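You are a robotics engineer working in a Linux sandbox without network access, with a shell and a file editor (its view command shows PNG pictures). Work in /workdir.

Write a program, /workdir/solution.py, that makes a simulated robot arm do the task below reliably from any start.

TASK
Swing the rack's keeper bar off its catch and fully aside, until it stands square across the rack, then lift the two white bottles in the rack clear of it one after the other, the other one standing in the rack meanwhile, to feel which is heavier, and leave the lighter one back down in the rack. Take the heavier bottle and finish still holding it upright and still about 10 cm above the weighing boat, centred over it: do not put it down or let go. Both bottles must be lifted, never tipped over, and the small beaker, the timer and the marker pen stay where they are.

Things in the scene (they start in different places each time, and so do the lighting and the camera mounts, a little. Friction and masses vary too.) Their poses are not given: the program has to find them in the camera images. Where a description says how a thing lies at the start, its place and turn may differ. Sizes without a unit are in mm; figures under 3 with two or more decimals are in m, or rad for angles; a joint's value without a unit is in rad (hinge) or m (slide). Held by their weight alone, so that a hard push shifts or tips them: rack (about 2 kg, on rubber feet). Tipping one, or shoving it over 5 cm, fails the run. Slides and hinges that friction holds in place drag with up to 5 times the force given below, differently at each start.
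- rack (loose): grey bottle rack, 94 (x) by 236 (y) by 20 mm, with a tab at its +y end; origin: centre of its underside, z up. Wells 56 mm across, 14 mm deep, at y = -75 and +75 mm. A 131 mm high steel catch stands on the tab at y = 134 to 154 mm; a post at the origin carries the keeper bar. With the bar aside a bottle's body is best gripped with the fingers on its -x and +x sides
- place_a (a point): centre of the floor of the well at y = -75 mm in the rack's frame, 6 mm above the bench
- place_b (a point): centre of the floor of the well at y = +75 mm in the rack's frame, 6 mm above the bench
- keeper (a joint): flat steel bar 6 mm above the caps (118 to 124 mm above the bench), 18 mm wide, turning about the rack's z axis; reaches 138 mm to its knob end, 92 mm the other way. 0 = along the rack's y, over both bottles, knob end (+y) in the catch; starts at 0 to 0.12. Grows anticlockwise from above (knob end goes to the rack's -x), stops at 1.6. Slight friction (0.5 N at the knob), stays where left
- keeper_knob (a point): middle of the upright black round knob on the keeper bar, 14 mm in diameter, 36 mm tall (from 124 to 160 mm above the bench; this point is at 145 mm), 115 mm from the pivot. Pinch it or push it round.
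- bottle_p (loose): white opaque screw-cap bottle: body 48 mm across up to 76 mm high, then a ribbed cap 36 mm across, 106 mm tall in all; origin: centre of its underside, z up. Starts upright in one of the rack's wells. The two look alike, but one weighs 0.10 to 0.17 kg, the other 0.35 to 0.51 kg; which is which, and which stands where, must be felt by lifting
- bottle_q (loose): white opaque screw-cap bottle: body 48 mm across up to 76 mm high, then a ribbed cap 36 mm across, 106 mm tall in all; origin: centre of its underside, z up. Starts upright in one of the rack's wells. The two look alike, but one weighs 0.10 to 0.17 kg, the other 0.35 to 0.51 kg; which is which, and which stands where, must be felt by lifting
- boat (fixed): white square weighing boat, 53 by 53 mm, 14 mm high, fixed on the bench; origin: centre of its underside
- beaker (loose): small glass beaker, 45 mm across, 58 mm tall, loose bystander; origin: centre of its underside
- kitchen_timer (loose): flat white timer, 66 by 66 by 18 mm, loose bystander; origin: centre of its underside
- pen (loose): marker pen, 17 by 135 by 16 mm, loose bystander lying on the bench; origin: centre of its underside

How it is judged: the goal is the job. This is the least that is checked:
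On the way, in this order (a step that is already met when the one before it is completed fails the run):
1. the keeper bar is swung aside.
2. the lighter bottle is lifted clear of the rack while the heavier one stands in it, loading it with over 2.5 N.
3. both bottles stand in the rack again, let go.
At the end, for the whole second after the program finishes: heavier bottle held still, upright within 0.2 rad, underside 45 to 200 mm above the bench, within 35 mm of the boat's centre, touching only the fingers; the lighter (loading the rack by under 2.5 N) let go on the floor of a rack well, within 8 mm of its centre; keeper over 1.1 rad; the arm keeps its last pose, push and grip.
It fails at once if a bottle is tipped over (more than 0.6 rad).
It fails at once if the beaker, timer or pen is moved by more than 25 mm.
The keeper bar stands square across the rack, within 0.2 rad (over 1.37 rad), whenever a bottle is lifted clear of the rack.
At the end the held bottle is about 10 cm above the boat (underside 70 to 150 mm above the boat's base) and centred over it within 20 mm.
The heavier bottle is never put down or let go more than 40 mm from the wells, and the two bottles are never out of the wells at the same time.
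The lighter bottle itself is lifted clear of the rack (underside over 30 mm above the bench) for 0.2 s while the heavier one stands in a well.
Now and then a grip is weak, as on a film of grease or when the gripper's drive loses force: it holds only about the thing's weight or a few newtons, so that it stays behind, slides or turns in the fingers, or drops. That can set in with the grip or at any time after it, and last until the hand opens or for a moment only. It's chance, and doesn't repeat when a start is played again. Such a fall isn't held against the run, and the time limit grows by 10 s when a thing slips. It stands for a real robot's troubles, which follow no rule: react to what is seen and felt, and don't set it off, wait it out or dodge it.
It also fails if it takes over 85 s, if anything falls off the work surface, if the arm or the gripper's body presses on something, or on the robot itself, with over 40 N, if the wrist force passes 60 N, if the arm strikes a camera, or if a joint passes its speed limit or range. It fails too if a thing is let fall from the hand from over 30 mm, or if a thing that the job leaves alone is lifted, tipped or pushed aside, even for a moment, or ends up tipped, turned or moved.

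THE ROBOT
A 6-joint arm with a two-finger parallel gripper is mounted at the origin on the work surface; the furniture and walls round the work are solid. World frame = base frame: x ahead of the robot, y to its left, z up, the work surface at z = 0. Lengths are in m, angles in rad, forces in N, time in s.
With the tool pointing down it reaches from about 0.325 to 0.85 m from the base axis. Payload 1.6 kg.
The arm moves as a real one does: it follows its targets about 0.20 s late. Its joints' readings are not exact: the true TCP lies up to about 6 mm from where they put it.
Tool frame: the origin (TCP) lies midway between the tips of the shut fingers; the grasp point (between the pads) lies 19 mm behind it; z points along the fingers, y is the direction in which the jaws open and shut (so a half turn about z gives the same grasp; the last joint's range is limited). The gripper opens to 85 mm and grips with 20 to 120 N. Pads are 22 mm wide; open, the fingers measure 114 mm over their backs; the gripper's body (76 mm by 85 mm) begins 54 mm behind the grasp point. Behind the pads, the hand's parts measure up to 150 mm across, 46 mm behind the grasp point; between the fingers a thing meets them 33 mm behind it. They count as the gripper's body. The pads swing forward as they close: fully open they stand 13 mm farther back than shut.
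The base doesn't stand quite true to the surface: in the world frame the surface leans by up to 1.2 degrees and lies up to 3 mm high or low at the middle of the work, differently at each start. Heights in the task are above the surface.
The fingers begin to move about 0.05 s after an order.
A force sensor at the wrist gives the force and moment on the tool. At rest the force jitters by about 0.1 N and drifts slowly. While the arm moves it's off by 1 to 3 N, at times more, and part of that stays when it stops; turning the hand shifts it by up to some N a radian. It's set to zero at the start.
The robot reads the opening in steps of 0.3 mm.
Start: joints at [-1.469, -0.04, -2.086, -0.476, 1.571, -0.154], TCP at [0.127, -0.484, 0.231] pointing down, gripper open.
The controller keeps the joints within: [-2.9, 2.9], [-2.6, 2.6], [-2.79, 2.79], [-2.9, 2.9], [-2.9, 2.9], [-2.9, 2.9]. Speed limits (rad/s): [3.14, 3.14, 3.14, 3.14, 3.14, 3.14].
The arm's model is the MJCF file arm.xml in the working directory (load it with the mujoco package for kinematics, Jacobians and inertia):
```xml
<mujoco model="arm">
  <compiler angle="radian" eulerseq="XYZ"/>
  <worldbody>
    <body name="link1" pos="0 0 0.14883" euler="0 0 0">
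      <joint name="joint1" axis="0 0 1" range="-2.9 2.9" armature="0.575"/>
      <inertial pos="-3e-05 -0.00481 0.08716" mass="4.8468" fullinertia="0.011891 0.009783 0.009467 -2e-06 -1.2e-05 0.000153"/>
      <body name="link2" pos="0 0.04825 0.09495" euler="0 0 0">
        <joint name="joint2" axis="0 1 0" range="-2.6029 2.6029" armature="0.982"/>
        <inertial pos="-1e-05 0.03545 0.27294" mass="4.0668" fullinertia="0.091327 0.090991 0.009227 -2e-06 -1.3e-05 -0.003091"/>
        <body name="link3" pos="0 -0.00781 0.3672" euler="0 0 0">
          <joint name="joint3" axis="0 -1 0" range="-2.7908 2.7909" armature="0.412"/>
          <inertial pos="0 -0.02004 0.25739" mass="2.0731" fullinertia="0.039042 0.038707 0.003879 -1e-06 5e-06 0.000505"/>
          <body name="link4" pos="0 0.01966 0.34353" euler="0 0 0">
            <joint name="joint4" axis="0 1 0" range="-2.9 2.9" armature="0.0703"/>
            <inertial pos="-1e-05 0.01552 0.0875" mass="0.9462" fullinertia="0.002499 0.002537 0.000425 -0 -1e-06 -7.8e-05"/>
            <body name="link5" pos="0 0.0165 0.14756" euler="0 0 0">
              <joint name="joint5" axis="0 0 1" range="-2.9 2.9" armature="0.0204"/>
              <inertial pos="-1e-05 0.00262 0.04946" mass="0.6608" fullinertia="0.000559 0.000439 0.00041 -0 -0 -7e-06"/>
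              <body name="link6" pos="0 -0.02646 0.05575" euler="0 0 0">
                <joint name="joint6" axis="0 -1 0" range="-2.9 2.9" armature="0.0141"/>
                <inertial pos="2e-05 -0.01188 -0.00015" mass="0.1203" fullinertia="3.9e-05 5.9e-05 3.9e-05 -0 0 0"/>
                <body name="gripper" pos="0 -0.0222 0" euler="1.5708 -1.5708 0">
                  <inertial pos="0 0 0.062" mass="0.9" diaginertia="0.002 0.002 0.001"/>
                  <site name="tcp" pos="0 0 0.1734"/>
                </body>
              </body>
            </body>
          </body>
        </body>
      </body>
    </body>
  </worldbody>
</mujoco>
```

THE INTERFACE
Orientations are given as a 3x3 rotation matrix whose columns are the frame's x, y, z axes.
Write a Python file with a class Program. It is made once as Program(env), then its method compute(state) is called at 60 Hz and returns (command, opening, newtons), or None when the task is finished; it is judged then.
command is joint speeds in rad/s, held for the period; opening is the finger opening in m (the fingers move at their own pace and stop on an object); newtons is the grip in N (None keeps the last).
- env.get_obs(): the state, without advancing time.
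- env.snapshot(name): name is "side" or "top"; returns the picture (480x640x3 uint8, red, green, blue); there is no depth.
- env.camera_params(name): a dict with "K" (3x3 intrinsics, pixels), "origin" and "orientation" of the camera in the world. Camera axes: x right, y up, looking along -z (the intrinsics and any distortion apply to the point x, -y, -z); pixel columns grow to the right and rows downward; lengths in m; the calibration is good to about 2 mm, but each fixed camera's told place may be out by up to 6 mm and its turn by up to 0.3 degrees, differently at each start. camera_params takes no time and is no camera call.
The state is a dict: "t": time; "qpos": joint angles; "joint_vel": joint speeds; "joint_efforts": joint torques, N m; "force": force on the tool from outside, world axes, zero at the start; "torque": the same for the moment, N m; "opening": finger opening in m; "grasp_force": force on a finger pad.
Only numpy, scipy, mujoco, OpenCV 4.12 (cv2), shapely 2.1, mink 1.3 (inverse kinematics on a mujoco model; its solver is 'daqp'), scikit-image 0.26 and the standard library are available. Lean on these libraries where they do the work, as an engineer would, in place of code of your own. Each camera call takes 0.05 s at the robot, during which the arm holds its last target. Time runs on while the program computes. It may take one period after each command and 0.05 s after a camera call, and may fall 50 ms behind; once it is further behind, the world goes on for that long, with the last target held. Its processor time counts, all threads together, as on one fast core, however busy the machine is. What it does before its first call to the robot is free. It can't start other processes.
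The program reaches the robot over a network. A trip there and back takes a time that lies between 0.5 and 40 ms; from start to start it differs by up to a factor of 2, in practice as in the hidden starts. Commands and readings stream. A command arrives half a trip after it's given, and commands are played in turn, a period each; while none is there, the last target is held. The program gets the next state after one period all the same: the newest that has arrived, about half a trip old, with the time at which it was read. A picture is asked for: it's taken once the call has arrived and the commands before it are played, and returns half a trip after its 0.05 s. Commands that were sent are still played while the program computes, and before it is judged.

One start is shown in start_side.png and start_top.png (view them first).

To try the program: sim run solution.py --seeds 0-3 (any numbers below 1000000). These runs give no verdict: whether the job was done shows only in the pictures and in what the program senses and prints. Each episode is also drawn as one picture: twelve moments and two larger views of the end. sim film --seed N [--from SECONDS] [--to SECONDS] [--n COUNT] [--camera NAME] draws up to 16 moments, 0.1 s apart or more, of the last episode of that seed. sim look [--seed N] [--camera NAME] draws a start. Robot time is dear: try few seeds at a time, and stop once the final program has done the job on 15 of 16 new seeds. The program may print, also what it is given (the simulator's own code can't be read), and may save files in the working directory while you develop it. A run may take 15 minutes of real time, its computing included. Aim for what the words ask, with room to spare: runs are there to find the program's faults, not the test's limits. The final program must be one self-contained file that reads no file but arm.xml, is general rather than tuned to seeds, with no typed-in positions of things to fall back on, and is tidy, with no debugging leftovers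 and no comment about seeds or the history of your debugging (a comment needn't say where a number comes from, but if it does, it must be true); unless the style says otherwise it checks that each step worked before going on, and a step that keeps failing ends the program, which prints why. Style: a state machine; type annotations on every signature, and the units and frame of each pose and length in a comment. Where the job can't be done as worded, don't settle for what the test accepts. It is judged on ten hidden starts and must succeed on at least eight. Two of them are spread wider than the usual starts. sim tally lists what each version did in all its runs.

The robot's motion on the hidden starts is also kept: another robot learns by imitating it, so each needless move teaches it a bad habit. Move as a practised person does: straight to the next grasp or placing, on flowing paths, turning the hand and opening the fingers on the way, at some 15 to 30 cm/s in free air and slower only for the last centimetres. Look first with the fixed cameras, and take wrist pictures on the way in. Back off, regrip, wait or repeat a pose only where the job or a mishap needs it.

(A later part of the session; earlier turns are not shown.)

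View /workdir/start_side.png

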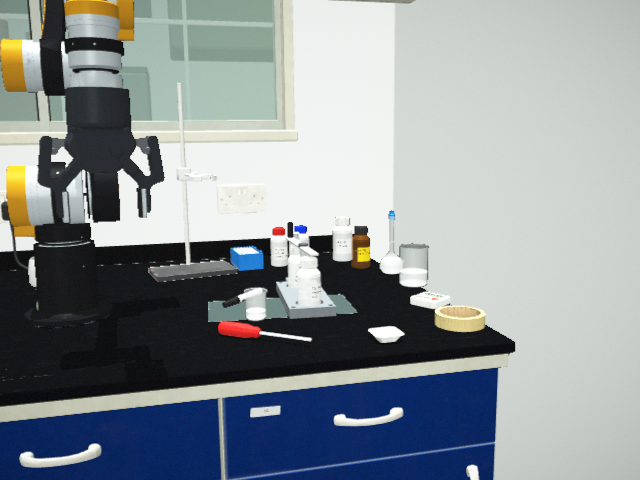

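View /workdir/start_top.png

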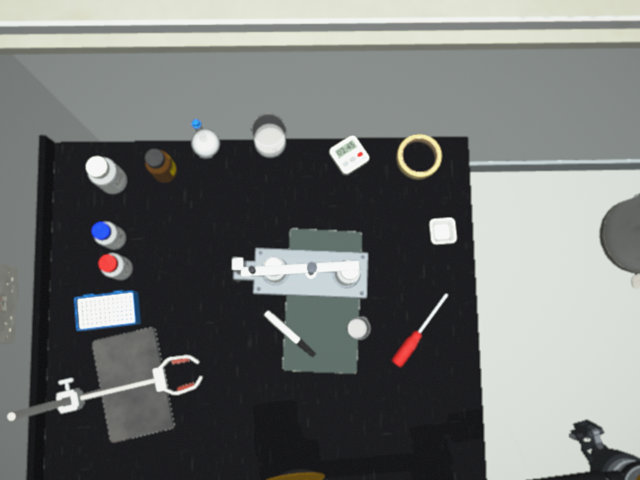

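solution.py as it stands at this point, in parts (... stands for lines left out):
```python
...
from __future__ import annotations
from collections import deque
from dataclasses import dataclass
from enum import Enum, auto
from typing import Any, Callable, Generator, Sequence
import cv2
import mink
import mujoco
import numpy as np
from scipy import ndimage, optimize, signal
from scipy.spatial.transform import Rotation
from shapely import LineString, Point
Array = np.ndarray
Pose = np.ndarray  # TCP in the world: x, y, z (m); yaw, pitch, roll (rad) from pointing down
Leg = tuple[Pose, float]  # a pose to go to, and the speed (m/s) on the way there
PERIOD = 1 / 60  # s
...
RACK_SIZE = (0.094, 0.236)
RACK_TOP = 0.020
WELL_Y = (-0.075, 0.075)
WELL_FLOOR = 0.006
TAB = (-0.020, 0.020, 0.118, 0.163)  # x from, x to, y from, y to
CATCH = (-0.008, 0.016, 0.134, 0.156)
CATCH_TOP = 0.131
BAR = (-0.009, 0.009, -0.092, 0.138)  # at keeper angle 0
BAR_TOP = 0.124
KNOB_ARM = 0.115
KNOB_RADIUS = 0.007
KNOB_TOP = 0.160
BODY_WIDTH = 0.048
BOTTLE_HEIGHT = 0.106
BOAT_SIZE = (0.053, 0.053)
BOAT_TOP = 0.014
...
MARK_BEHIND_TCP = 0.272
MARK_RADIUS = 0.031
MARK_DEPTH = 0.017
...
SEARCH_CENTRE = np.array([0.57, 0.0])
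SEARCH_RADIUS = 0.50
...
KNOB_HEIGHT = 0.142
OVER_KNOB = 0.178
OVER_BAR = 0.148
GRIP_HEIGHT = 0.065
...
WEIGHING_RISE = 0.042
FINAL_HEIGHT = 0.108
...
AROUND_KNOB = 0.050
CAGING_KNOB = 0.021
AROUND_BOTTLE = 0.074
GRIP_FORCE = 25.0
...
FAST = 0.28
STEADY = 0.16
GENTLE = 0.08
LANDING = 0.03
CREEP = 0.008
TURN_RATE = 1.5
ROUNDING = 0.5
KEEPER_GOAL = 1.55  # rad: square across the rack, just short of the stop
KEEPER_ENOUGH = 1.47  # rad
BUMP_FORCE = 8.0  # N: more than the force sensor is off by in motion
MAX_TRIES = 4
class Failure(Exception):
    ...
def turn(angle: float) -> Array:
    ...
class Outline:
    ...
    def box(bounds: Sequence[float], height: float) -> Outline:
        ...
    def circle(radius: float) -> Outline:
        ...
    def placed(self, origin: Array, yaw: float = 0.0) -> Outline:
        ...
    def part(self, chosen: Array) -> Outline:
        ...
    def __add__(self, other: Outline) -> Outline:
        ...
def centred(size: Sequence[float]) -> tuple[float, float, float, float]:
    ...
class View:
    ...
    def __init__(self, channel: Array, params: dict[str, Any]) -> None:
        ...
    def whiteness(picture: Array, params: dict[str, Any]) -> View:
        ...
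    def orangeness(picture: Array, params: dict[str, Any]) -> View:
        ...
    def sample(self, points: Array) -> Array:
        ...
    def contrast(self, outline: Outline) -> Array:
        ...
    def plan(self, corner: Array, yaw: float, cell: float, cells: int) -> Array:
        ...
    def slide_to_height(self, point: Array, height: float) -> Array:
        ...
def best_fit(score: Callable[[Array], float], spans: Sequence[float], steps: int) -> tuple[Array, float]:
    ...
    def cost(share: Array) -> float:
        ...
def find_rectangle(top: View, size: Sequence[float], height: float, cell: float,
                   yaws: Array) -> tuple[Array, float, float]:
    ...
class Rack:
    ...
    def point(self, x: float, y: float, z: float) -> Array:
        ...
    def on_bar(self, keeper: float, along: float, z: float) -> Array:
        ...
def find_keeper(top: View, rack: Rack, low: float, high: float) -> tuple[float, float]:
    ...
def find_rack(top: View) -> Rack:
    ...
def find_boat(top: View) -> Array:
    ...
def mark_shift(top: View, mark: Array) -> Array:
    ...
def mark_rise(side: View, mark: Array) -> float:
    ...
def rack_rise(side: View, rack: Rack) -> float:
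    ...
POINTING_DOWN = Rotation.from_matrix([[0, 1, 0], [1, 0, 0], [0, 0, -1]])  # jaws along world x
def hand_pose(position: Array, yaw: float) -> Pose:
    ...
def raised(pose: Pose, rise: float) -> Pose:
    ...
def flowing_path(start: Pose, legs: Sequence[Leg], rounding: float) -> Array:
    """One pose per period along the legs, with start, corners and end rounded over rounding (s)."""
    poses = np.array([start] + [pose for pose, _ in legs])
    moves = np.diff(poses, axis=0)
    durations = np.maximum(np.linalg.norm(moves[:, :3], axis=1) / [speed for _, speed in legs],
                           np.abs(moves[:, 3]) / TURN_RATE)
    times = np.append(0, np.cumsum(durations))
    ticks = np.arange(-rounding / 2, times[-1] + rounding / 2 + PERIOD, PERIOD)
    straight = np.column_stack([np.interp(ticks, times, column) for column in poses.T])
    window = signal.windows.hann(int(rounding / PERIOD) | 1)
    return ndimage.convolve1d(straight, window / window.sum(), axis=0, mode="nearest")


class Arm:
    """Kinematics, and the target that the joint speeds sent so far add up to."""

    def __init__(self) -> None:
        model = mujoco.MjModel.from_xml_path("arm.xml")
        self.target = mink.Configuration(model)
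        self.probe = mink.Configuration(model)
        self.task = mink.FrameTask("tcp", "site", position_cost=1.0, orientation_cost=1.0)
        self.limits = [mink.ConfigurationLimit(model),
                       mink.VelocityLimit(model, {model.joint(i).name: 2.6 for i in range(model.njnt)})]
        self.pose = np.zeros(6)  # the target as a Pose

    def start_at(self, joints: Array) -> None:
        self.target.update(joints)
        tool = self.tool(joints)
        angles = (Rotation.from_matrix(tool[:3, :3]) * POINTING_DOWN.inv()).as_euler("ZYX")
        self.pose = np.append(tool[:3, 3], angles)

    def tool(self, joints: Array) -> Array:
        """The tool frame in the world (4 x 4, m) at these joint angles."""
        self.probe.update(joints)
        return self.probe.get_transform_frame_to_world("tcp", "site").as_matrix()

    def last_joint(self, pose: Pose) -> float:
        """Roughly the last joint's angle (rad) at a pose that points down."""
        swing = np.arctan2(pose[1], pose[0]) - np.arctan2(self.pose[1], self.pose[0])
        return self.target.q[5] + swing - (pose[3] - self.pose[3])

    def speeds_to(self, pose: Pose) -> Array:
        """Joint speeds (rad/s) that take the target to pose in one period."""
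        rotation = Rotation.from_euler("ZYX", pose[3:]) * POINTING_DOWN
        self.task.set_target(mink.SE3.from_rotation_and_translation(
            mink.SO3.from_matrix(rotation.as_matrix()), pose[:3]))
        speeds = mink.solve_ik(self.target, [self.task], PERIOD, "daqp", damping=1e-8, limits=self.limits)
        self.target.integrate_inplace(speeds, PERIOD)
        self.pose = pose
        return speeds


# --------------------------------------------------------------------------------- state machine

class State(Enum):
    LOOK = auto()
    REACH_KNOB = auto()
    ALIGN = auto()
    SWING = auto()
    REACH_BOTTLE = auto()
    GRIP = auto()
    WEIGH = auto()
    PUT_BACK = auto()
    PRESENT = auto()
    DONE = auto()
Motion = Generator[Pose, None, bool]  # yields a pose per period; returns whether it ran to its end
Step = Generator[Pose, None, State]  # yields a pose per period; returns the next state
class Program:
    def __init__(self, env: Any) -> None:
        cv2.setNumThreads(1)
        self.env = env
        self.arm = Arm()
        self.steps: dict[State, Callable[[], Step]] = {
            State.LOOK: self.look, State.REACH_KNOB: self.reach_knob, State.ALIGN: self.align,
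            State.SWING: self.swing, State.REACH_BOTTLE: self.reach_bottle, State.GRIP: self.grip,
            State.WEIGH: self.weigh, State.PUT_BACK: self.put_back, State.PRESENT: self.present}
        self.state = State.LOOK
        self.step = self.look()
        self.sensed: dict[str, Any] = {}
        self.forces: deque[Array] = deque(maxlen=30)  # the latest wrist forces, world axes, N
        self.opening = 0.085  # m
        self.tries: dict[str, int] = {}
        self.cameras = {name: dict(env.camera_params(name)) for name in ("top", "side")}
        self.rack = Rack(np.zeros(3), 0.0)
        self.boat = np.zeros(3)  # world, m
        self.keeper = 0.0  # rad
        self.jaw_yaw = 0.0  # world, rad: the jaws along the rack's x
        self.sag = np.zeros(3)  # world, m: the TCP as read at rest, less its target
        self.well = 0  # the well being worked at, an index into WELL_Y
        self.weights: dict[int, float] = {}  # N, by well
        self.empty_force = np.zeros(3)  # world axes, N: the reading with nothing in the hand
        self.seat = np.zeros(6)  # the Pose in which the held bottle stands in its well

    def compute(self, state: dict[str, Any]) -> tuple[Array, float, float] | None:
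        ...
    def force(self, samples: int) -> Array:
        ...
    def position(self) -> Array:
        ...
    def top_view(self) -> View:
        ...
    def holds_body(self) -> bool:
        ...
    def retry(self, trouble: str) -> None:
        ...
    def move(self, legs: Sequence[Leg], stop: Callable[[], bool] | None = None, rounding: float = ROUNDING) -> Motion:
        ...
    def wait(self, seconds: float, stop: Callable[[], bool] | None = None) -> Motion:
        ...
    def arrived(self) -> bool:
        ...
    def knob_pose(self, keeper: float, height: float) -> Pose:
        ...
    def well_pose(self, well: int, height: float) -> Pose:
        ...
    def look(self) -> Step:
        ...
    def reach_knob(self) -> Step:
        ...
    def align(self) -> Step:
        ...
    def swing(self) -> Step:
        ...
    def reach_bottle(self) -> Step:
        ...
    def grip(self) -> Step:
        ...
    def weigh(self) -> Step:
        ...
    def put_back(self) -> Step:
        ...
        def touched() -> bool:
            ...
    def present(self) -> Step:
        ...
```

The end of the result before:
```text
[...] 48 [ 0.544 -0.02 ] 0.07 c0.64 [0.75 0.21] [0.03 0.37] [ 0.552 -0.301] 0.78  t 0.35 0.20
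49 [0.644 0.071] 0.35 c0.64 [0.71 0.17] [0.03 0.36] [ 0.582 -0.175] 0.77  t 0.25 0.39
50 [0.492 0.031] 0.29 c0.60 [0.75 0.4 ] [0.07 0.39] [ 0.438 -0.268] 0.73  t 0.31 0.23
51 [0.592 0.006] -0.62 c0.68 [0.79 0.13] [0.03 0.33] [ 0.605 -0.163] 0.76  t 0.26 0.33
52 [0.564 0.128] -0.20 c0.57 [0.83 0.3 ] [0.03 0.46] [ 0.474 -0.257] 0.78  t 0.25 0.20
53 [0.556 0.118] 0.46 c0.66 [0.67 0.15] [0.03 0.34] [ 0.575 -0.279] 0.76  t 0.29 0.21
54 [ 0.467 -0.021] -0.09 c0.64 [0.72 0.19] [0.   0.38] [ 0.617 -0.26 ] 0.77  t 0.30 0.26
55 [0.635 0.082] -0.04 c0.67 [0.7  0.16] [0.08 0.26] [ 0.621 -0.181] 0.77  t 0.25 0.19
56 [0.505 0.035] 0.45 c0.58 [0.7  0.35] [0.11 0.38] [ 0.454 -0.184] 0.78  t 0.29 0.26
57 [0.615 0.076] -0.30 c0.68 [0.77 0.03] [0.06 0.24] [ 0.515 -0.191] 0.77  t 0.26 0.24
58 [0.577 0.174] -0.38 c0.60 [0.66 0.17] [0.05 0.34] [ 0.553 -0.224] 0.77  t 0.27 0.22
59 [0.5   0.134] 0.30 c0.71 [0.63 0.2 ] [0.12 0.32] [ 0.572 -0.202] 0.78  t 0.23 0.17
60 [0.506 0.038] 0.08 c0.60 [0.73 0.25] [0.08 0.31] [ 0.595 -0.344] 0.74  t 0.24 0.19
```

View /workdir/dev/m.png

```bash
cd /workdir; cat > dev/logged.py <<'E'
import pickle, glob, sys, types
_m=types.ModuleType('sol'); sys.modules['sol']=_m
exec(compile(open('/workdir/solution.py').read(),'solution.py','exec'),_m.__dict__)
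import numpy as np, os, time
class Env:
    def __init__(s,env,d): s.e=env;s.d=d
    def snapshot(s,n):
        p=s.e.snapshot(n); s.d['pics'].append((n,s.e.get_obs(),p,len(s.d['log']))); return p
    def __getattr__(s,k): return getattr(s.e,k)
class Program(_m.Program):
    def __init__(s,env):
        s.d={'pics':[],'log':[],'cams':{n:env.camera_params(n) for n in('top','side')}}
        super().__init__(Env(env,s.d)); s.last=None; s.line=[]
        s.name='/workdir/data/r%d.pkl'%time.time_ns()
    def save(s):
        s.d['cams2']=s.cameras; pickle.dump(s.d,open(s.name,'wb'))
    def compute(s,st):
        r=super().compute(st)
        s.d['log'].append(dict(st,pose=s.arm.pose.copy(),op=s.opening,state=s.state.name,rack=np.r_[s.rack.origin,s.rack.yaw],boat=s.boat.copy(),keeper=s.keeper,tcp=s.position(),v=None if r is None else r[0]))
        if s.state!=s.last:
            s.last=s.state; s.line.append('%s@%.1f'%(s.state.name,st['t']))
            if s.state.name in('REACH_KNOB','SWING'): print('rack',np.round(s.rack.origin*1e3,1),round(s.rack.yaw,2),'boat',np.round(s.boat*1e3),'keeper %.2f'%s.keeper)
        if r is None:
            s.env.snapshot('top');s.env.snapshot('side')
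            print('keeper %.3f'%s.keeper,' '.join(s.line),os.path.basename(s.name)); s.save()
        return r
E
sim run dev/logged.py --seeds 0-1
```

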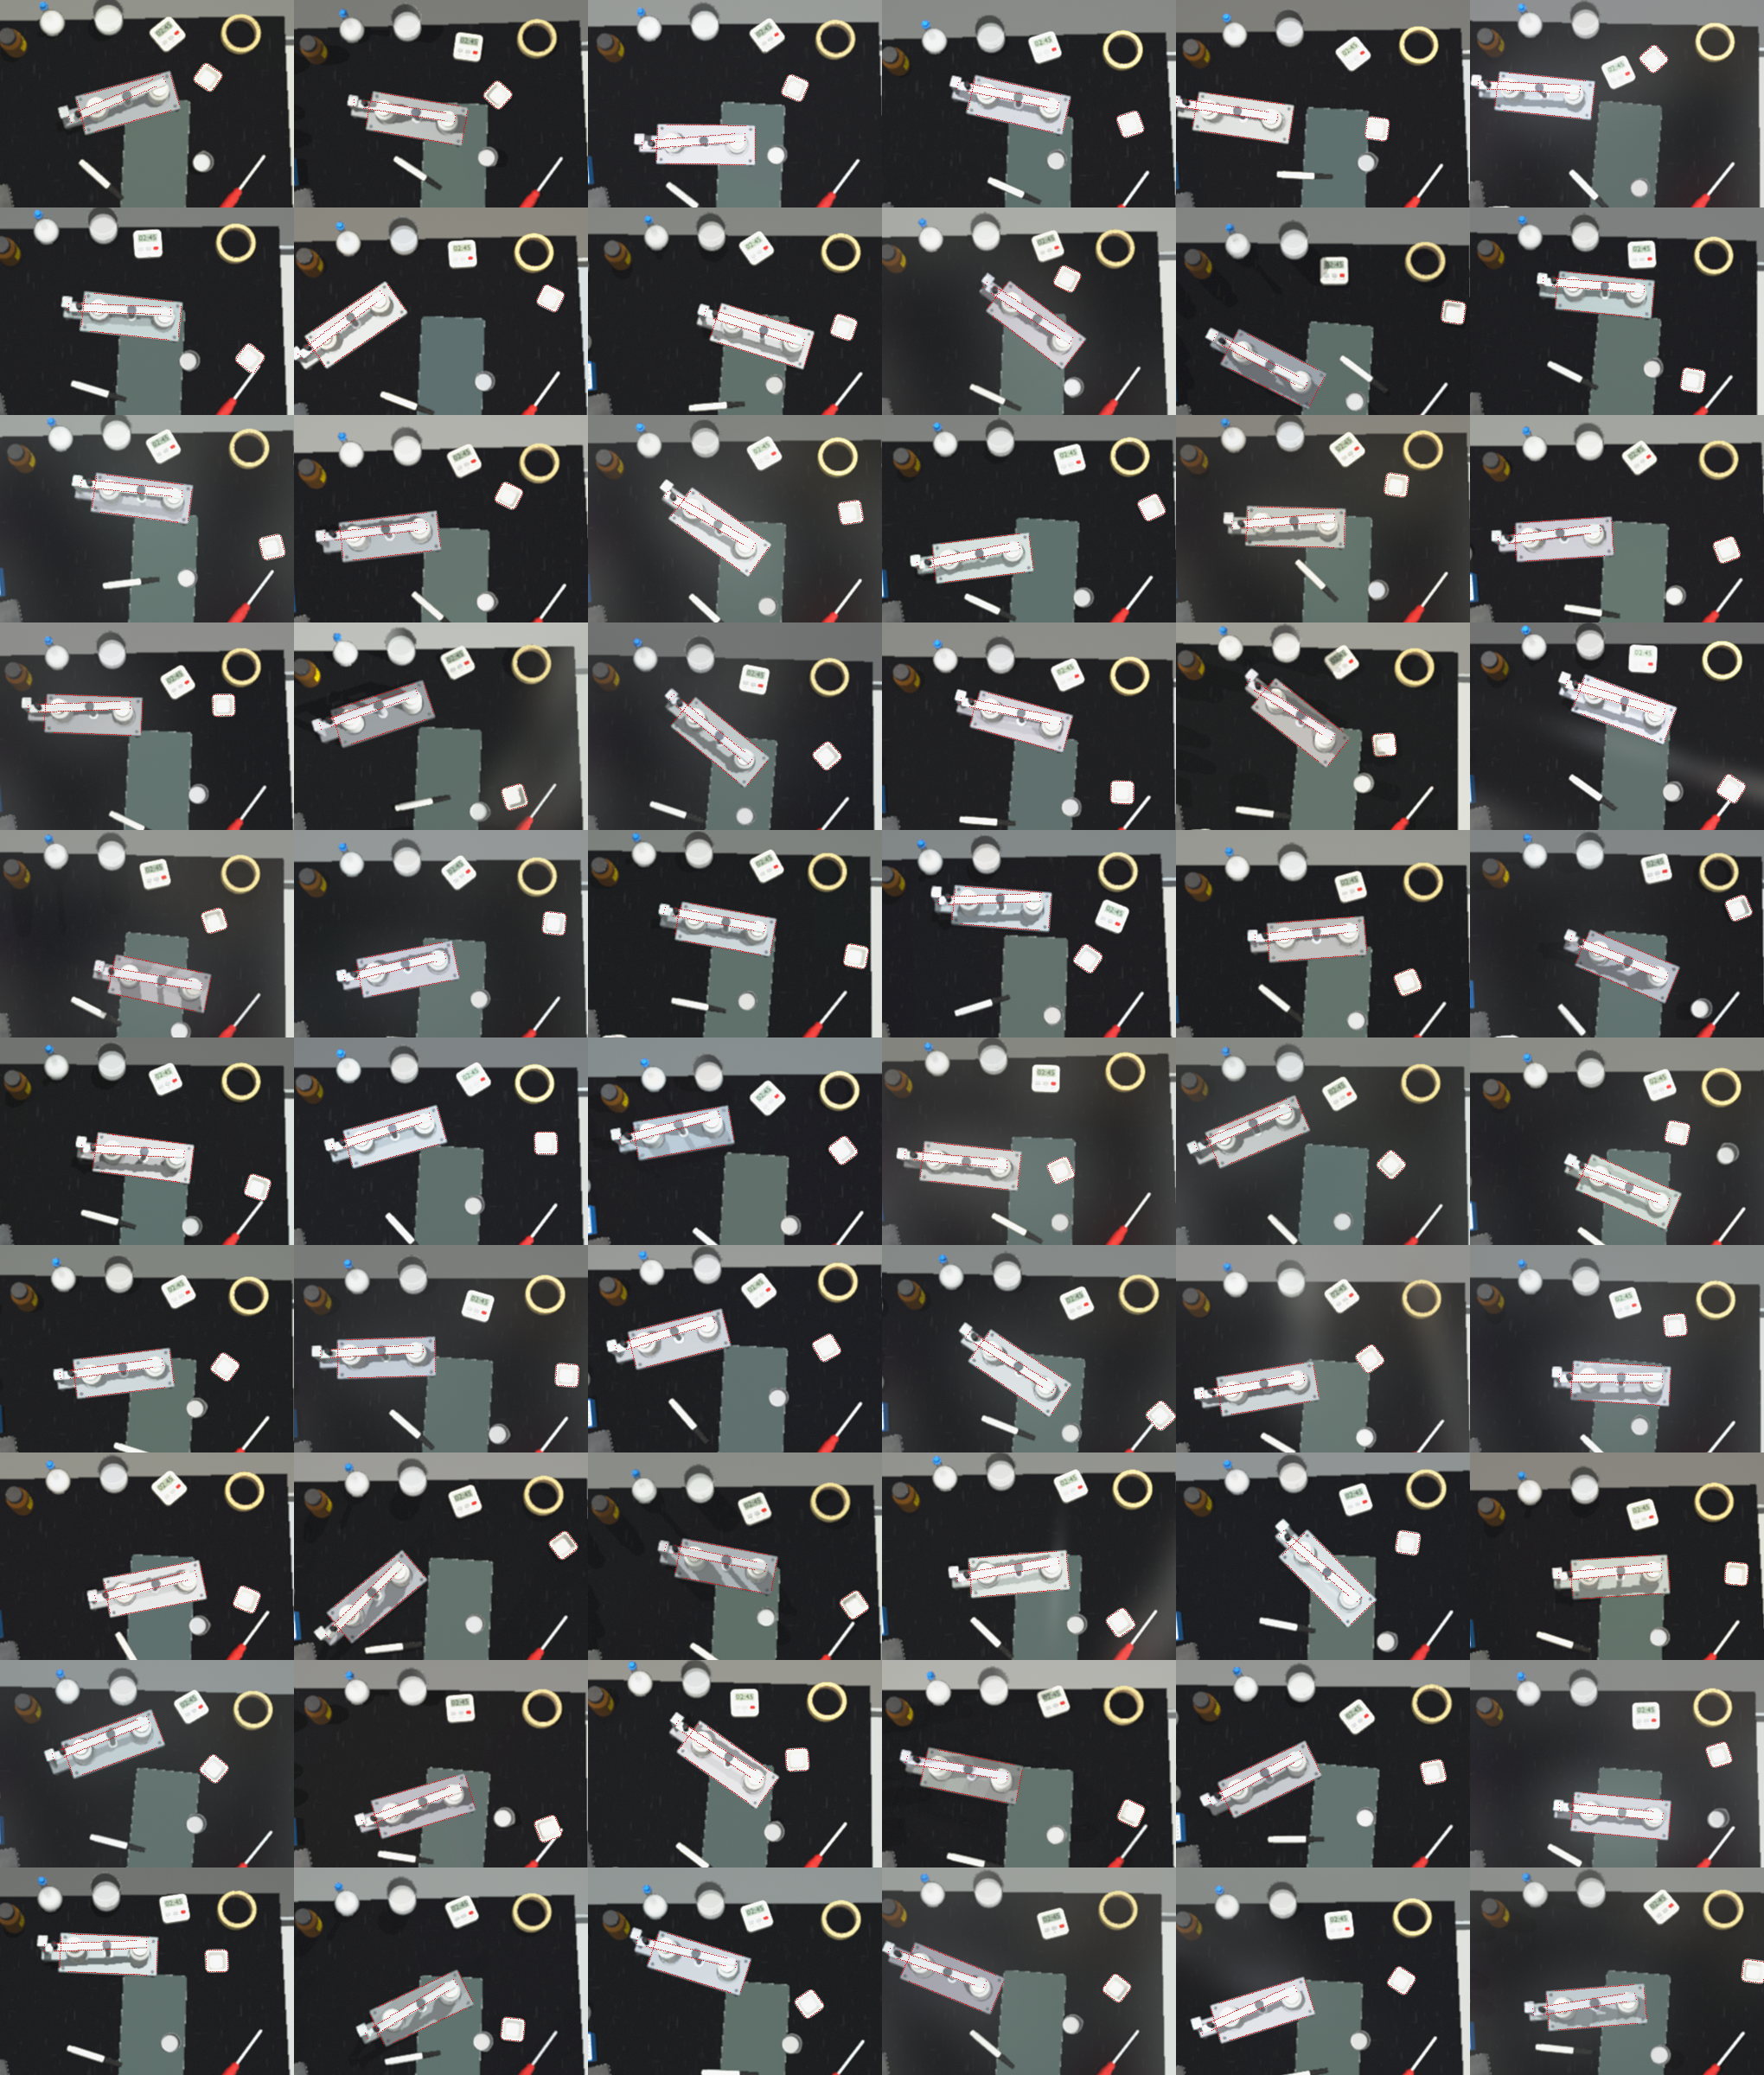

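```text
seed 0: ran (27.76 s, 0.26 s of it while the program computed)
  peaks (forces smoothed over 0.04 s; joint_speed as a share of its limit): {'wrist_N': 5.44, 'joint_speed': 0.54}
  printed:
    rack [593.9 121.3   0. ] 0.16 boat [ 444. -205.    0.] keeper 0.08
    rack [585.8 117.2  -2.2] 0.16 boat [ 435. -209.   -2.] keeper 0.08
    The bottle in well b weighs 4.55 N
    The bottle in well a weighs 1.07 N
    The bottle in well b weighs 4.68 N
    keeper 1.559 LOOK@0.0 REACH_KNOB@0.2 ALIGN@4.4 SWING@4.5 REACH_BOTTLE@6.6 GRIP@9.0 WEIGH@9.5 PUT_BACK@11.0 REACH_BOTTLE@12.4 GRIP@14.6 WEIGH@15.1 PUT_BACK@16.5 REACH_BOTTLE@18.0 GRIP@20.2 WEIGH@20.6 PRESENT@22.1 DONE@26.3 r1799218297456097817.pkl
seed 1: ran (26.98 s, 0.42 s of it while the program computed)
  peaks (forces smoothed over 0.04 s; joint_speed as a share of its limit): {'wrist_N': 6.56, 'joint_speed': 0.55}
  printed:
    rack [561.3  15.7   0. ] 0.25 boat [ 620. -179.    0.] keeper 0.10
    rack [564.1   5.4  -3.8] 0.25 boat [ 623. -190.   -4.] keeper 0.10
    The bottle in well b weighs 4.18 N
    The bottle in well a weighs 1.03 N
    The bottle in well b weighs 3.97 N
    keeper 1.569 LOOK@0.0 REACH_KNOB@0.5 ALIGN@4.3 SWING@4.4 REACH_BOTTLE@6.5 GRIP@8.9 WEIGH@9.3 PUT_BACK@10.8 REACH_BOTTLE@12.2 GRIP@14.4 WEIGH@14.9 PUT_BACK@16.3 REACH_BOTTLE@17.9 GRIP@20.2 WEIGH@20.6 PRESENT@22.1 DONE@25.6 r1799218306166428840.pkl
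seed 0 drawn, picture: /workdir/pics/film_4_0.png
seed 1 drawn, picture: /workdir/pics/film_4_1.png
2 run
```

View /workdir/pics/film_4_1.png

```bash
cd /workdir; cat > dev/show.py <<'E'
import pickle,sys,numpy as np,glob
f=sys.argv[1]
f=sorted(glob.glob('data/r*.pkl'))[int(f)] if len(f)<4 else glob.glob('data/r*'+f+'*')[0]
d=pickle.load(open(f,'rb'));a,b,k=float(sys.argv[2]),float(sys.argv[3]),int(sys.argv[4])
np.set_printoptions(precision=2,suppress=True,linewidth=200,floatmode='fixed')
for l in [l for l in d['log'] if a<=l['t']<=b][::k]:
    c,s=np.cos(l['rack'][3]),np.sin(l['rack'][3]);R=np.array([[c,-s,0],[s,c,0],[0,0,1]])
    print('%.2f %-9s'%(l['t'],l['state'][:9]),'cmdz %.1f'%((l['pose'][2]-l['rack'][2])*1e3),'%6.1f %6.1f %6.1f'%tuple((l['tcp']-l['rack'][:3])@R*1e3),'F',l['force']@R,'M %.3f %.3f'%tuple((l['torque']@R)[:2]),'op %.1f %.1f'%(l['opening']*1e3,l['grasp_force']))
E
python dev/show.py -1 4 13 5
```

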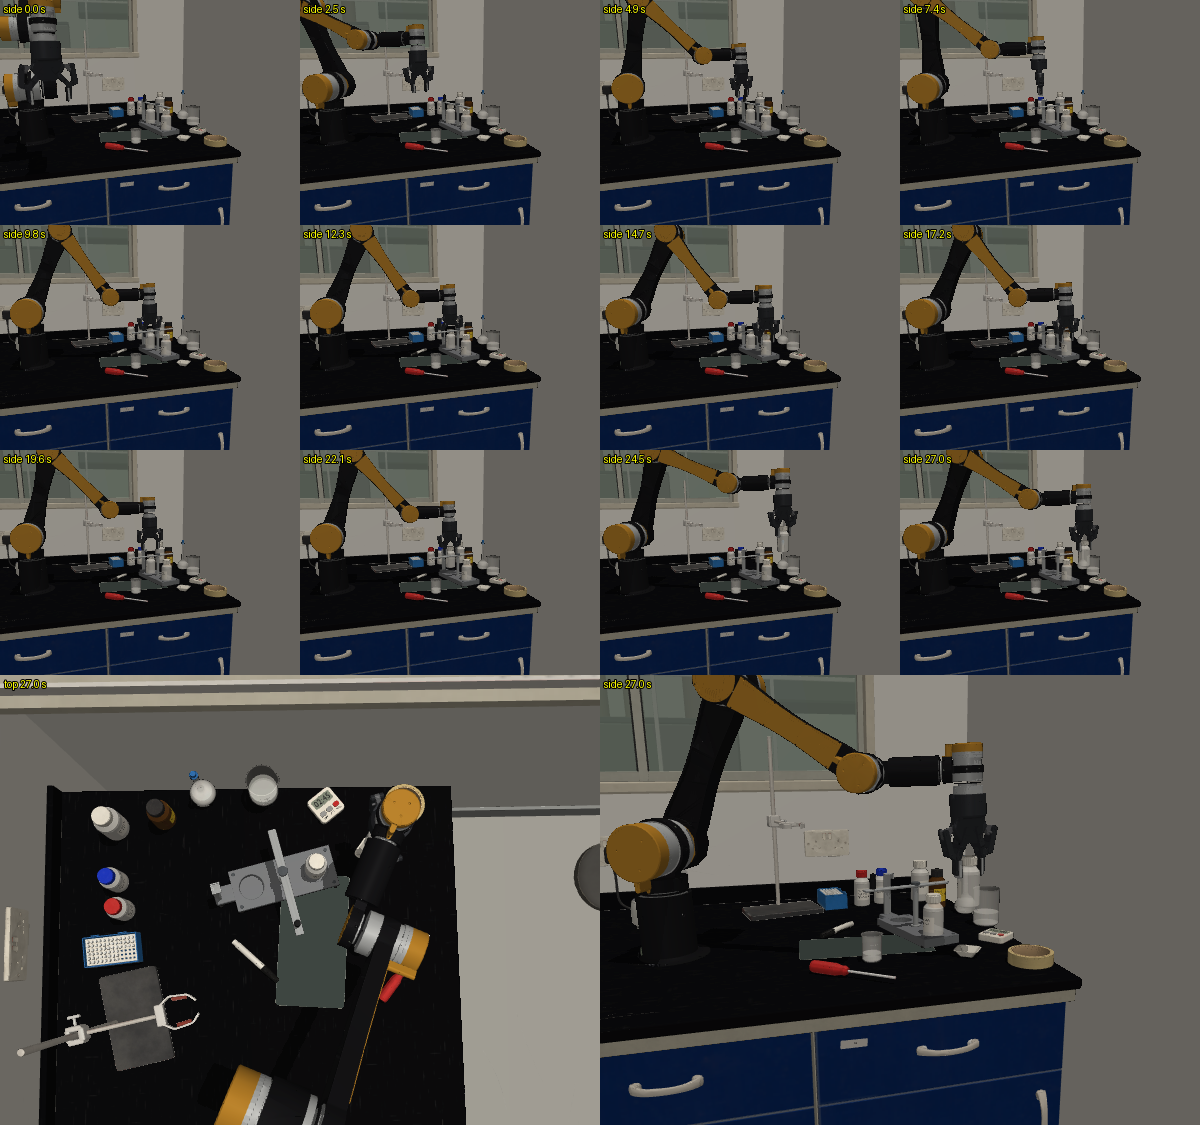

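```text
4.00 REACH_KNO cmdz 142.0  -11.0  116.2  147.8 F [ 0.30  0.61 -0.57] M 0.002 0.018 op 50.1 0.0
4.08 REACH_KNO cmdz 142.0  -11.1  116.1  145.1 F [ 0.47  0.65 -0.39] M 0.003 -0.013 op 50.1 0.0
4.17 REACH_KNO cmdz 142.0  -11.1  116.1  143.8 F [ 0.39  0.60 -0.34] M -0.011 0.002 op 50.1 0.0
4.25 REACH_KNO cmdz 142.0  -11.1  116.0  143.2 F [ 0.43  0.31 -0.34] M 0.005 0.015 op 50.1 0.0
4.44 SWING     cmdz 145.8  -12.0  125.1  145.7 F [ 0.31  0.52 -0.20] M 0.002 0.017 op 50.1 0.0
4.53 SWING     cmdz 145.7  -11.9  125.0  145.7 F [ 0.58  0.62 -0.28] M 0.014 0.018 op 50.1 0.0
4.61 SWING     cmdz 145.4  -12.0  124.8  145.6 F [ 0.38  0.54 -0.20] M 0.007 0.021 op 50.1 0.0
4.69 SWING     cmdz 144.6  -12.6  124.3  145.1 F [ 0.63  0.32 -0.06] M 0.014 -0.011 op 50.1 0.0
4.78 SWING     cmdz 143.5  -14.8  122.9  143.8 F [1.08 0.73 0.34] M -0.001 0.002 op 50.1 0.0
4.86 SWING     cmdz 142.5  -19.2  120.1  143.1 F [1.62 0.81 0.20] M 0.010 -0.019 op 50.1 0.0
4.94 SWING     cmdz 142.1  -26.3  115.7  142.2 F [1.67 0.56 0.24] M 0.025 -0.024 op 50.1 0.0
5.03 SWING     cmdz 142.0  -35.5  110.3  141.6 F [2.28 2.22 0.62] M 0.226 -0.151 op 44.1 0.4
5.11 SWING     cmdz 142.0  -46.1  104.3  141.2 F [2.54 2.75 0.79] M 0.203 -0.127 op 31.7 0.5
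5.19 SWING     cmdz 142.0  -57.0   97.7  141.0 F [2.44 2.23 1.21] M 0.167 -0.059 op 21.2 0.4
5.28 SWING     cmdz 142.0  -67.6   90.1  140.8 F [2.81 2.51 0.07] M 0.181 -0.044 op 20.9 0.4
5.36 SWING     cmdz 142.0  -77.4   81.6  140.9 F [2.37 2.58 0.59] M 0.197 -0.031 op 20.9 0.4
5.44 SWING     cmdz 142.0  -86.2   72.0  140.9 F [3.01 3.72 0.60] M 0.153 -0.040 op 20.9 0.4
5.53 SWING     cmdz 142.0  -93.9   61.5  141.0 F [3.50 3.96 1.44] M 0.147 -0.070 op 20.9 0.4
5.61 SWING     cmdz 142.0 -100.4   50.2  141.0 F [3.38 4.93 0.30] M 0.110 -0.104 op 20.9 0.4
5.69 SWING     cmdz 142.0 -105.6   38.6  140.9 F [ 3.14  4.58 -0.23] M 0.103 -0.133 op 20.9 0.3
5.78 SWING     cmdz 142.0 -109.4   27.4  140.8 F [ 3.35  5.64 -0.13] M 0.119 -0.140 op 20.9 0.3
5.86 SWING     cmdz 142.0 -112.0   17.6  140.8 F [3.33 5.09 0.13] M 0.087 -0.122 op 20.9 0.3
5.94 SWING     cmdz 142.0 -114.3    9.7  140.7 F [2.89 5.73 0.18] M 0.092 -0.100 op 20.9 0.3
6.03 SWING     cmdz 142.0 -115.7    3.9  140.5 F [ 2.73  4.53 -0.11] M 0.010 -0.065 op 20.9 0.3
6.11 SWING     cmdz 142.0 -116.2    0.7  140.5 F [ 2.94  6.56 -0.20] M 0.120 -0.086 op 20.9 0.3
6.19 SWING     cmdz 142.0 -116.2   -0.9  140.6 F [ 2.22  6.55 -0.77] M 0.113 0.021 op 20.9 0.3
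6.28 SWING     cmdz 142.0 -115.9   -1.5  140.9 F [ 1.71  6.51 -0.27] M 0.141 0.093 op 20.9 0.3
6.36 SWING     cmdz 142.0 -115.4   -1.5  141.2 F [ 2.10  6.27 -0.23] M 0.044 0.008 op 20.9 0.0
6.44 SWING     cmdz 142.0 -115.0   -1.4  141.5 F [ 2.22  6.22 -0.09] M 0.045 0.000 op 20.9 0.0
6.58 REACH_BOT cmdz 142.0 -114.8   -1.4  141.7 F [2.17 6.23 0.05] M 0.033 -0.012 op 22.5 0.0
6.66 REACH_BOT cmdz 143.2 -114.8   -1.7  141.8 F [ 2.25  6.07 -0.08] M 0.040 0.001 op 34.2 0.0
6.74 REACH_BOT cmdz 147.8 -114.7   -1.8  141.8 F [2.32 5.95 0.25] M 0.030 -0.006 op 46.6 0.0
6.83 REACH_BOT cmdz 156.9 -115.1   -1.9  142.4 F [ 2.40  6.33 -0.71] M 0.027 -0.011 op 59.0 0.0
6.91 REACH_BOT cmdz 166.8 -115.3   -2.4  146.4 F [ 2.12  5.94 -0.95] M 0.045 0.017 op 71.0 0.0
6.99 REACH_BOT cmdz 172.8 -114.9   -3.5  153.7 F [ 2.58  5.66 -0.23] M 0.021 -0.018 op 73.9 0.0
7.08 REACH_BOT cmdz 173.6 -112.7   -2.8  161.9 F [1.99 5.51 0.72] M 0.019 0.023 op 73.9 0.0
7.16 REACH_BOT cmdz 171.7 -108.4   -0.2  168.0 F [2.11 6.27 0.10] M 0.004 0.005 op 73.9 0.0
7.24 REACH_BOT cmdz 169.4 -102.0    3.8  171.6 F [ 2.06  4.56 -0.13] M 0.012 -0.001 op 73.9 0.0
7.33 REACH_BOT cmdz 167.0  -94.5    8.8  171.9 F [2.01 3.99 0.68] M 0.005 -0.012 op 73.9 0.0
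7.41 REACH_BOT cmdz 164.6  -86.5   14.7  170.1 F [1.98 3.59 0.38] M 0.010 0.017 op 73.9 0.0
7.49 REACH_BOT cmdz 162.2  -77.7   20.5  168.3 F [2.75 3.33 0.86] M -0.000 0.007 op 73.9 0.0
7.58 REACH_BOT cmdz 159.9  -68.7   26.4  166.1 F [2.16 2.95 0.17] M 0.010 0.001 op 73.9 0.0
7.66 REACH_BOT cmdz 157.5  -59.6   32.3  163.8 F [1.50 1.92 0.35] M 0.025 -0.006 op 73.9 0.0
7.74 REACH_BOT cmdz 155.1  -50.5   38.3  161.5 F [1.74 1.30 1.49] M -0.003 -0.008 op 73.9 0.0
7.83 REACH_BOT cmdz 152.7  -41.4   44.3  159.2 F [1.33 2.78 1.16] M 0.005 0.025 op 73.9 0.0
7.91 REACH_BOT cmdz 149.2  -32.3   50.3  156.8 F [1.06 1.02 0.52] M -0.000 0.005 op 73.9 0.0
7.99 REACH_BOT cmdz 143.1  -23.3   56.3  154.3 F [1.10 1.17 1.28] M -0.012 0.003 op 73.9 0.0
8.07 REACH_BOT cmdz 133.6  -14.9   62.3  150.9 F [0.53 1.52 0.80] M 0.009 -0.004 op 73.9 0.0
8.16 REACH_BOT cmdz 121.3   -8.1   67.6  145.3 F [1.58 0.12 0.22] M 0.032 -0.012 op 73.9 0.0
8.24 REACH_BOT cmdz 108.1   -3.8   70.6  137.0 F [0.04 0.99 0.06] M 0.009 -0.010 op 73.9 0.0
8.32 REACH_BOT cmdz 95.3   -0.3   71.7  127.5 F [0.44 0.63 0.71] M -0.009 -0.010 op 73.9 0.0
8.41 REACH_BOT cmdz 84.0    1.0   72.4  115.5 F [0.73 0.23 0.34] M 0.021 -0.003 op 73.9 0.0
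8.49 REACH_BOT cmdz 75.2    1.4   72.6  103.2 F [ 0.60  0.21 -0.31] M 0.012 -0.008 op 73.9 0.0
8.57 REACH_BOT cmdz 69.4    1.5   72.8   91.9 F [ 0.44  0.07 -0.63] M -0.007 0.008 op 73.9 0.0
8.66 REACH_BOT cmdz 66.3    1.5   72.8   82.4 F [-0.26  0.32 -0.61] M 0.007 0.009 op 73.9 0.0
8.74 REACH_BOT cmdz 65.2    1.3   73.0   75.3 F [ 0.31 -0.07 -0.49] M -0.009 0.012 op 73.9 0.0
8.82 REACH_BOT cmdz 65.0    0.9   73.2   70.4 F [-0.13 -0.20 -0.11] M -0.001 0.033 op 73.9 0.0
8.91 GRIP      cmdz 65.0    0.6   73.6   67.6 F [-0.41  0.08 -0.22] M -0.015 0.011 op 73.9 0.0
8.99 GRIP      cmdz 65.0    0.4   73.9   66.2 F [ 0.01  0.35 -0.20] M -0.013 0.002 op 73.9 0.0
9.07 GRIP      cmdz 65.0    0.3   74.1   65.6 F [-0.04 -0.02 -0.15] M -0.004 0.002 op 68.2 0.0
9.16 GRIP      cmdz 65.0    0.2   74.3   65.2 F [ 0.10 -0.10  0.20] M -0.001 0.038 op 56.1 0.0
9.24 GRIP      cmdz 65.0    0.3   73.9   65.4 F [ 1.73 -0.12  4.14] M -0.090 -0.345 op 46.9 26.4
9.32 WEIGH     cmdz 65.0    0.4   73.9   65.4 F [1.13 0.08 2.22] M -0.028 -0.148 op 46.9 26.2
9.41 WEIGH     cmdz 65.1    0.4   73.8   65.4 F [1.21 0.11 3.43] M -0.071 -0.122 op 46.9 26.3
9.49 WEIGH     cmdz 66.0    0.4   73.8   65.4 F [1.16 0.15 3.71] M -0.038 -0.139 op 46.9 26.4
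9.57 WEIGH     cmdz 69.4    0.4   73.8   65.4 F [ 1.13 -0.05  3.86] M -0.055 -0.090 op 46.9 26.4
9.66 WEIGH     cmdz 76.0   -0.1   74.0   65.4 F [ 1.89 -0.38  2.26] M -0.097 -0.349 op 46.9 26.2
9.74 WEIGH     cmdz 85.0   -1.9   74.2   66.2 F [-0.06  0.29 -5.00] M 0.015 0.059 op 46.9 26.4
9.82 WEIGH     cmdz 94.3   -2.8   73.8   71.0 F [-0.10  0.23 -4.92] M -0.011 0.064 op 46.9 26.4
9.91 WEIGH     cmdz 101.5   -2.2   73.9   79.3 F [-0.32  0.29 -4.65] M 0.019 0.039 op 46.9 26.4
9.99 WEIGH     cmdz 105.5   -1.3   74.0   88.4 F [-0.09  0.06 -4.63] M -0.034 0.043 op 46.9 26.4
10.07 WEIGH     cmdz 106.9   -0.7   74.6   96.0 F [ 0.57 -0.18 -3.65] M -0.006 0.022 op 46.9 26.4
10.16 WEIGH     cmdz 107.0   -0.3   75.5  101.3 F [ 0.03  0.01 -3.34] M 0.010 0.020 op 46.9 26.4
10.24 WEIGH     cmdz 107.0   -0.1   76.0  104.1 F [ 0.22 -0.05 -3.93] M 0.007 0.030 op 46.9 26.4
10.32 WEIGH     cmdz 107.0   -0.2   75.7  105.4 F [ 0.18 -0.10 -4.06] M 0.004 0.045 op 46.9 26.4
10.41 WEIGH     cmdz 107.0   -0.2   75.3  106.0 F [ 0.17  0.05 -4.17] M -0.014 0.045 op 46.9 26.4
10.49 WEIGH     cmdz 107.0   -0.2   75.2  106.2 F [ 0.21  0.22 -4.23] M 0.022 0.026 op 46.9 26.4
10.57 WEIGH     cmdz 107.0   -0.1   75.0  106.4 F [ 0.14  0.22 -4.28] M 0.006 0.030 op 46.9 26.4
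10.66 WEIGH     cmdz 107.0   -0.1   74.7  106.5 F [ 0.25  0.26 -4.17] M 0.004 0.044 op 46.9 26.4
10.74 WEIGH     cmdz 107.0   -0.1   74.6  106.5 F [ 0.43  0.06 -4.26] M -0.024 0.036 op 46.9 26.4
10.82 PUT_BACK  cmdz 107.0   -0.1   74.4  106.6 F [ 0.21  0.22 -4.35] M -0.011 0.036 op 46.9 26.4
10.91 PUT_BACK  cmdz 106.8   -0.1   74.4  106.6 F [ 0.50  0.10 -4.27] M 0.012 0.034 op 46.9 26.4
10.99 PUT_BACK  cmdz 105.3   -0.1   74.3  106.7 F [ 0.54  0.03 -4.40] M -0.004 0.026 op 46.9 26.4
11.07 PUT_BACK  cmdz 101.4   -0.1   74.3  106.6 F [ 0.44  0.06 -4.31] M -0.008 0.033 op 46.9 26.4
11.16 PUT_BACK  cmdz 95.0    0.7   74.1  106.6 F [ 0.32 -0.01 -3.94] M 0.005 0.021 op 46.9 26.4
11.24 PUT_BACK  cmdz 87.4    1.5   73.9  104.0 F [ 0.24  0.22 -3.40] M -0.003 -0.000 op 46.9 26.4
11.32 PUT_BACK  cmdz 80.7    1.2   74.0   98.0 F [ 0.22  0.75 -3.87] M -0.007 0.044 op 46.9 26.4
11.41 PUT_BACK  cmdz 75.9    0.6   74.1   90.8 F [ 0.32  0.15 -4.76] M -0.009 0.039 op 46.9 26.4
11.49 PUT_BACK  cmdz 72.6    0.3   74.2   84.1 F [ 0.21 -0.16 -4.69] M -0.012 0.033 op 46.9 26.4
11.57 PUT_BACK  cmdz 70.0    0.1   74.3   78.6 F [ 0.05  0.12 -4.64] M 0.003 0.036 op 46.9 26.4
11.66 PUT_BACK  cmdz 67.7    0.1   74.3   74.6 F [-0.20 -0.27 -4.36] M -0.016 0.027 op 46.9 26.4
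11.74 PUT_BACK  cmdz 65.9    0.1   74.3   71.5 F [ 0.30 -0.08 -4.37] M -0.001 0.034 op 46.9 26.4
11.82 PUT_BACK  cmdz 64.9    0.1   74.3   68.9 F [-0.09  0.05 -4.32] M 0.004 0.052 op 46.9 26.4
11.91 PUT_BACK  cmdz 64.5   -0.0   74.3   66.8 F [ 0.04  0.10 -4.21] M -0.018 0.037 op 46.9 26.4
11.99 PUT_BACK  cmdz 64.5   -0.0   74.3   65.5 F [ 0.25 -0.46 -4.25] M -0.015 0.044 op 46.9 26.4
12.07 PUT_BACK  cmdz 64.5    0.5   74.3   65.4 F [-0.97  0.36  0.99] M 0.080 0.400 op 46.9 26.9
12.16 PUT_BACK  cmdz 64.5    0.6   74.3   65.2 F [ 0.32 -0.12  0.35] M -0.017 -0.008 op 55.2 0.0
12.24 REACH_BOT cmdz 64.5    0.5   74.3   65.0 F [ 0.12 -0.09  0.30] M -0.001 0.032 op 67.2 0.0
12.32 REACH_BOT cmdz 65.2    0.5   74.3   64.8 F [ 0.24 -0.11  0.15] M -0.001 0.019 op 73.9 0.0
12.41 REACH_BOT cmdz 69.0    0.4   74.3   64.8 F [-0.02 -0.14  0.30] M 0.005 0.025 op 73.9 0.0
12.49 REACH_BOT cmdz 77.9    0.0   74.3   64.7 F [ 0.02  0.06 -0.14] M 0.008 0.029 op 73.9 0.0
12.57 REACH_BOT cmdz 91.6   -1.0   74.5   67.2 F [ 0.33  0.40 -0.02] M -0.013 -0.009 op 73.9 0.0
12.66 REACH_BOT cmdz 107.8   -1.7   74.5   74.2 F [-0.18  0.24 -0.13] M -0.013 0.016 op 73.9 0.0
12.74 REACH_BOT cmdz 123.8   -1.3   74.3   85.8 F [-0.53 -0.27  0.32] M 0.011 0.013 op 73.9 0.0
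12.82 REACH_BOT cmdz 136.7   -0.9   74.1   99.9 F [0.24 0.09 0.19] M -0.003 0.009 op 73.9 0.0
12.91 REACH_BOT cmdz 144.5   -0.3   74.1  114.6 F [ 0.78 -0.05  0.13] M -0.013 0.024 op 73.9 0.0
12.99 REACH_BOT cmdz 147.5   -0.1   70.3  127.6 F [ 0.42 -0.22  0.72] M 0.064 0.010 op 73.9 0.0
```

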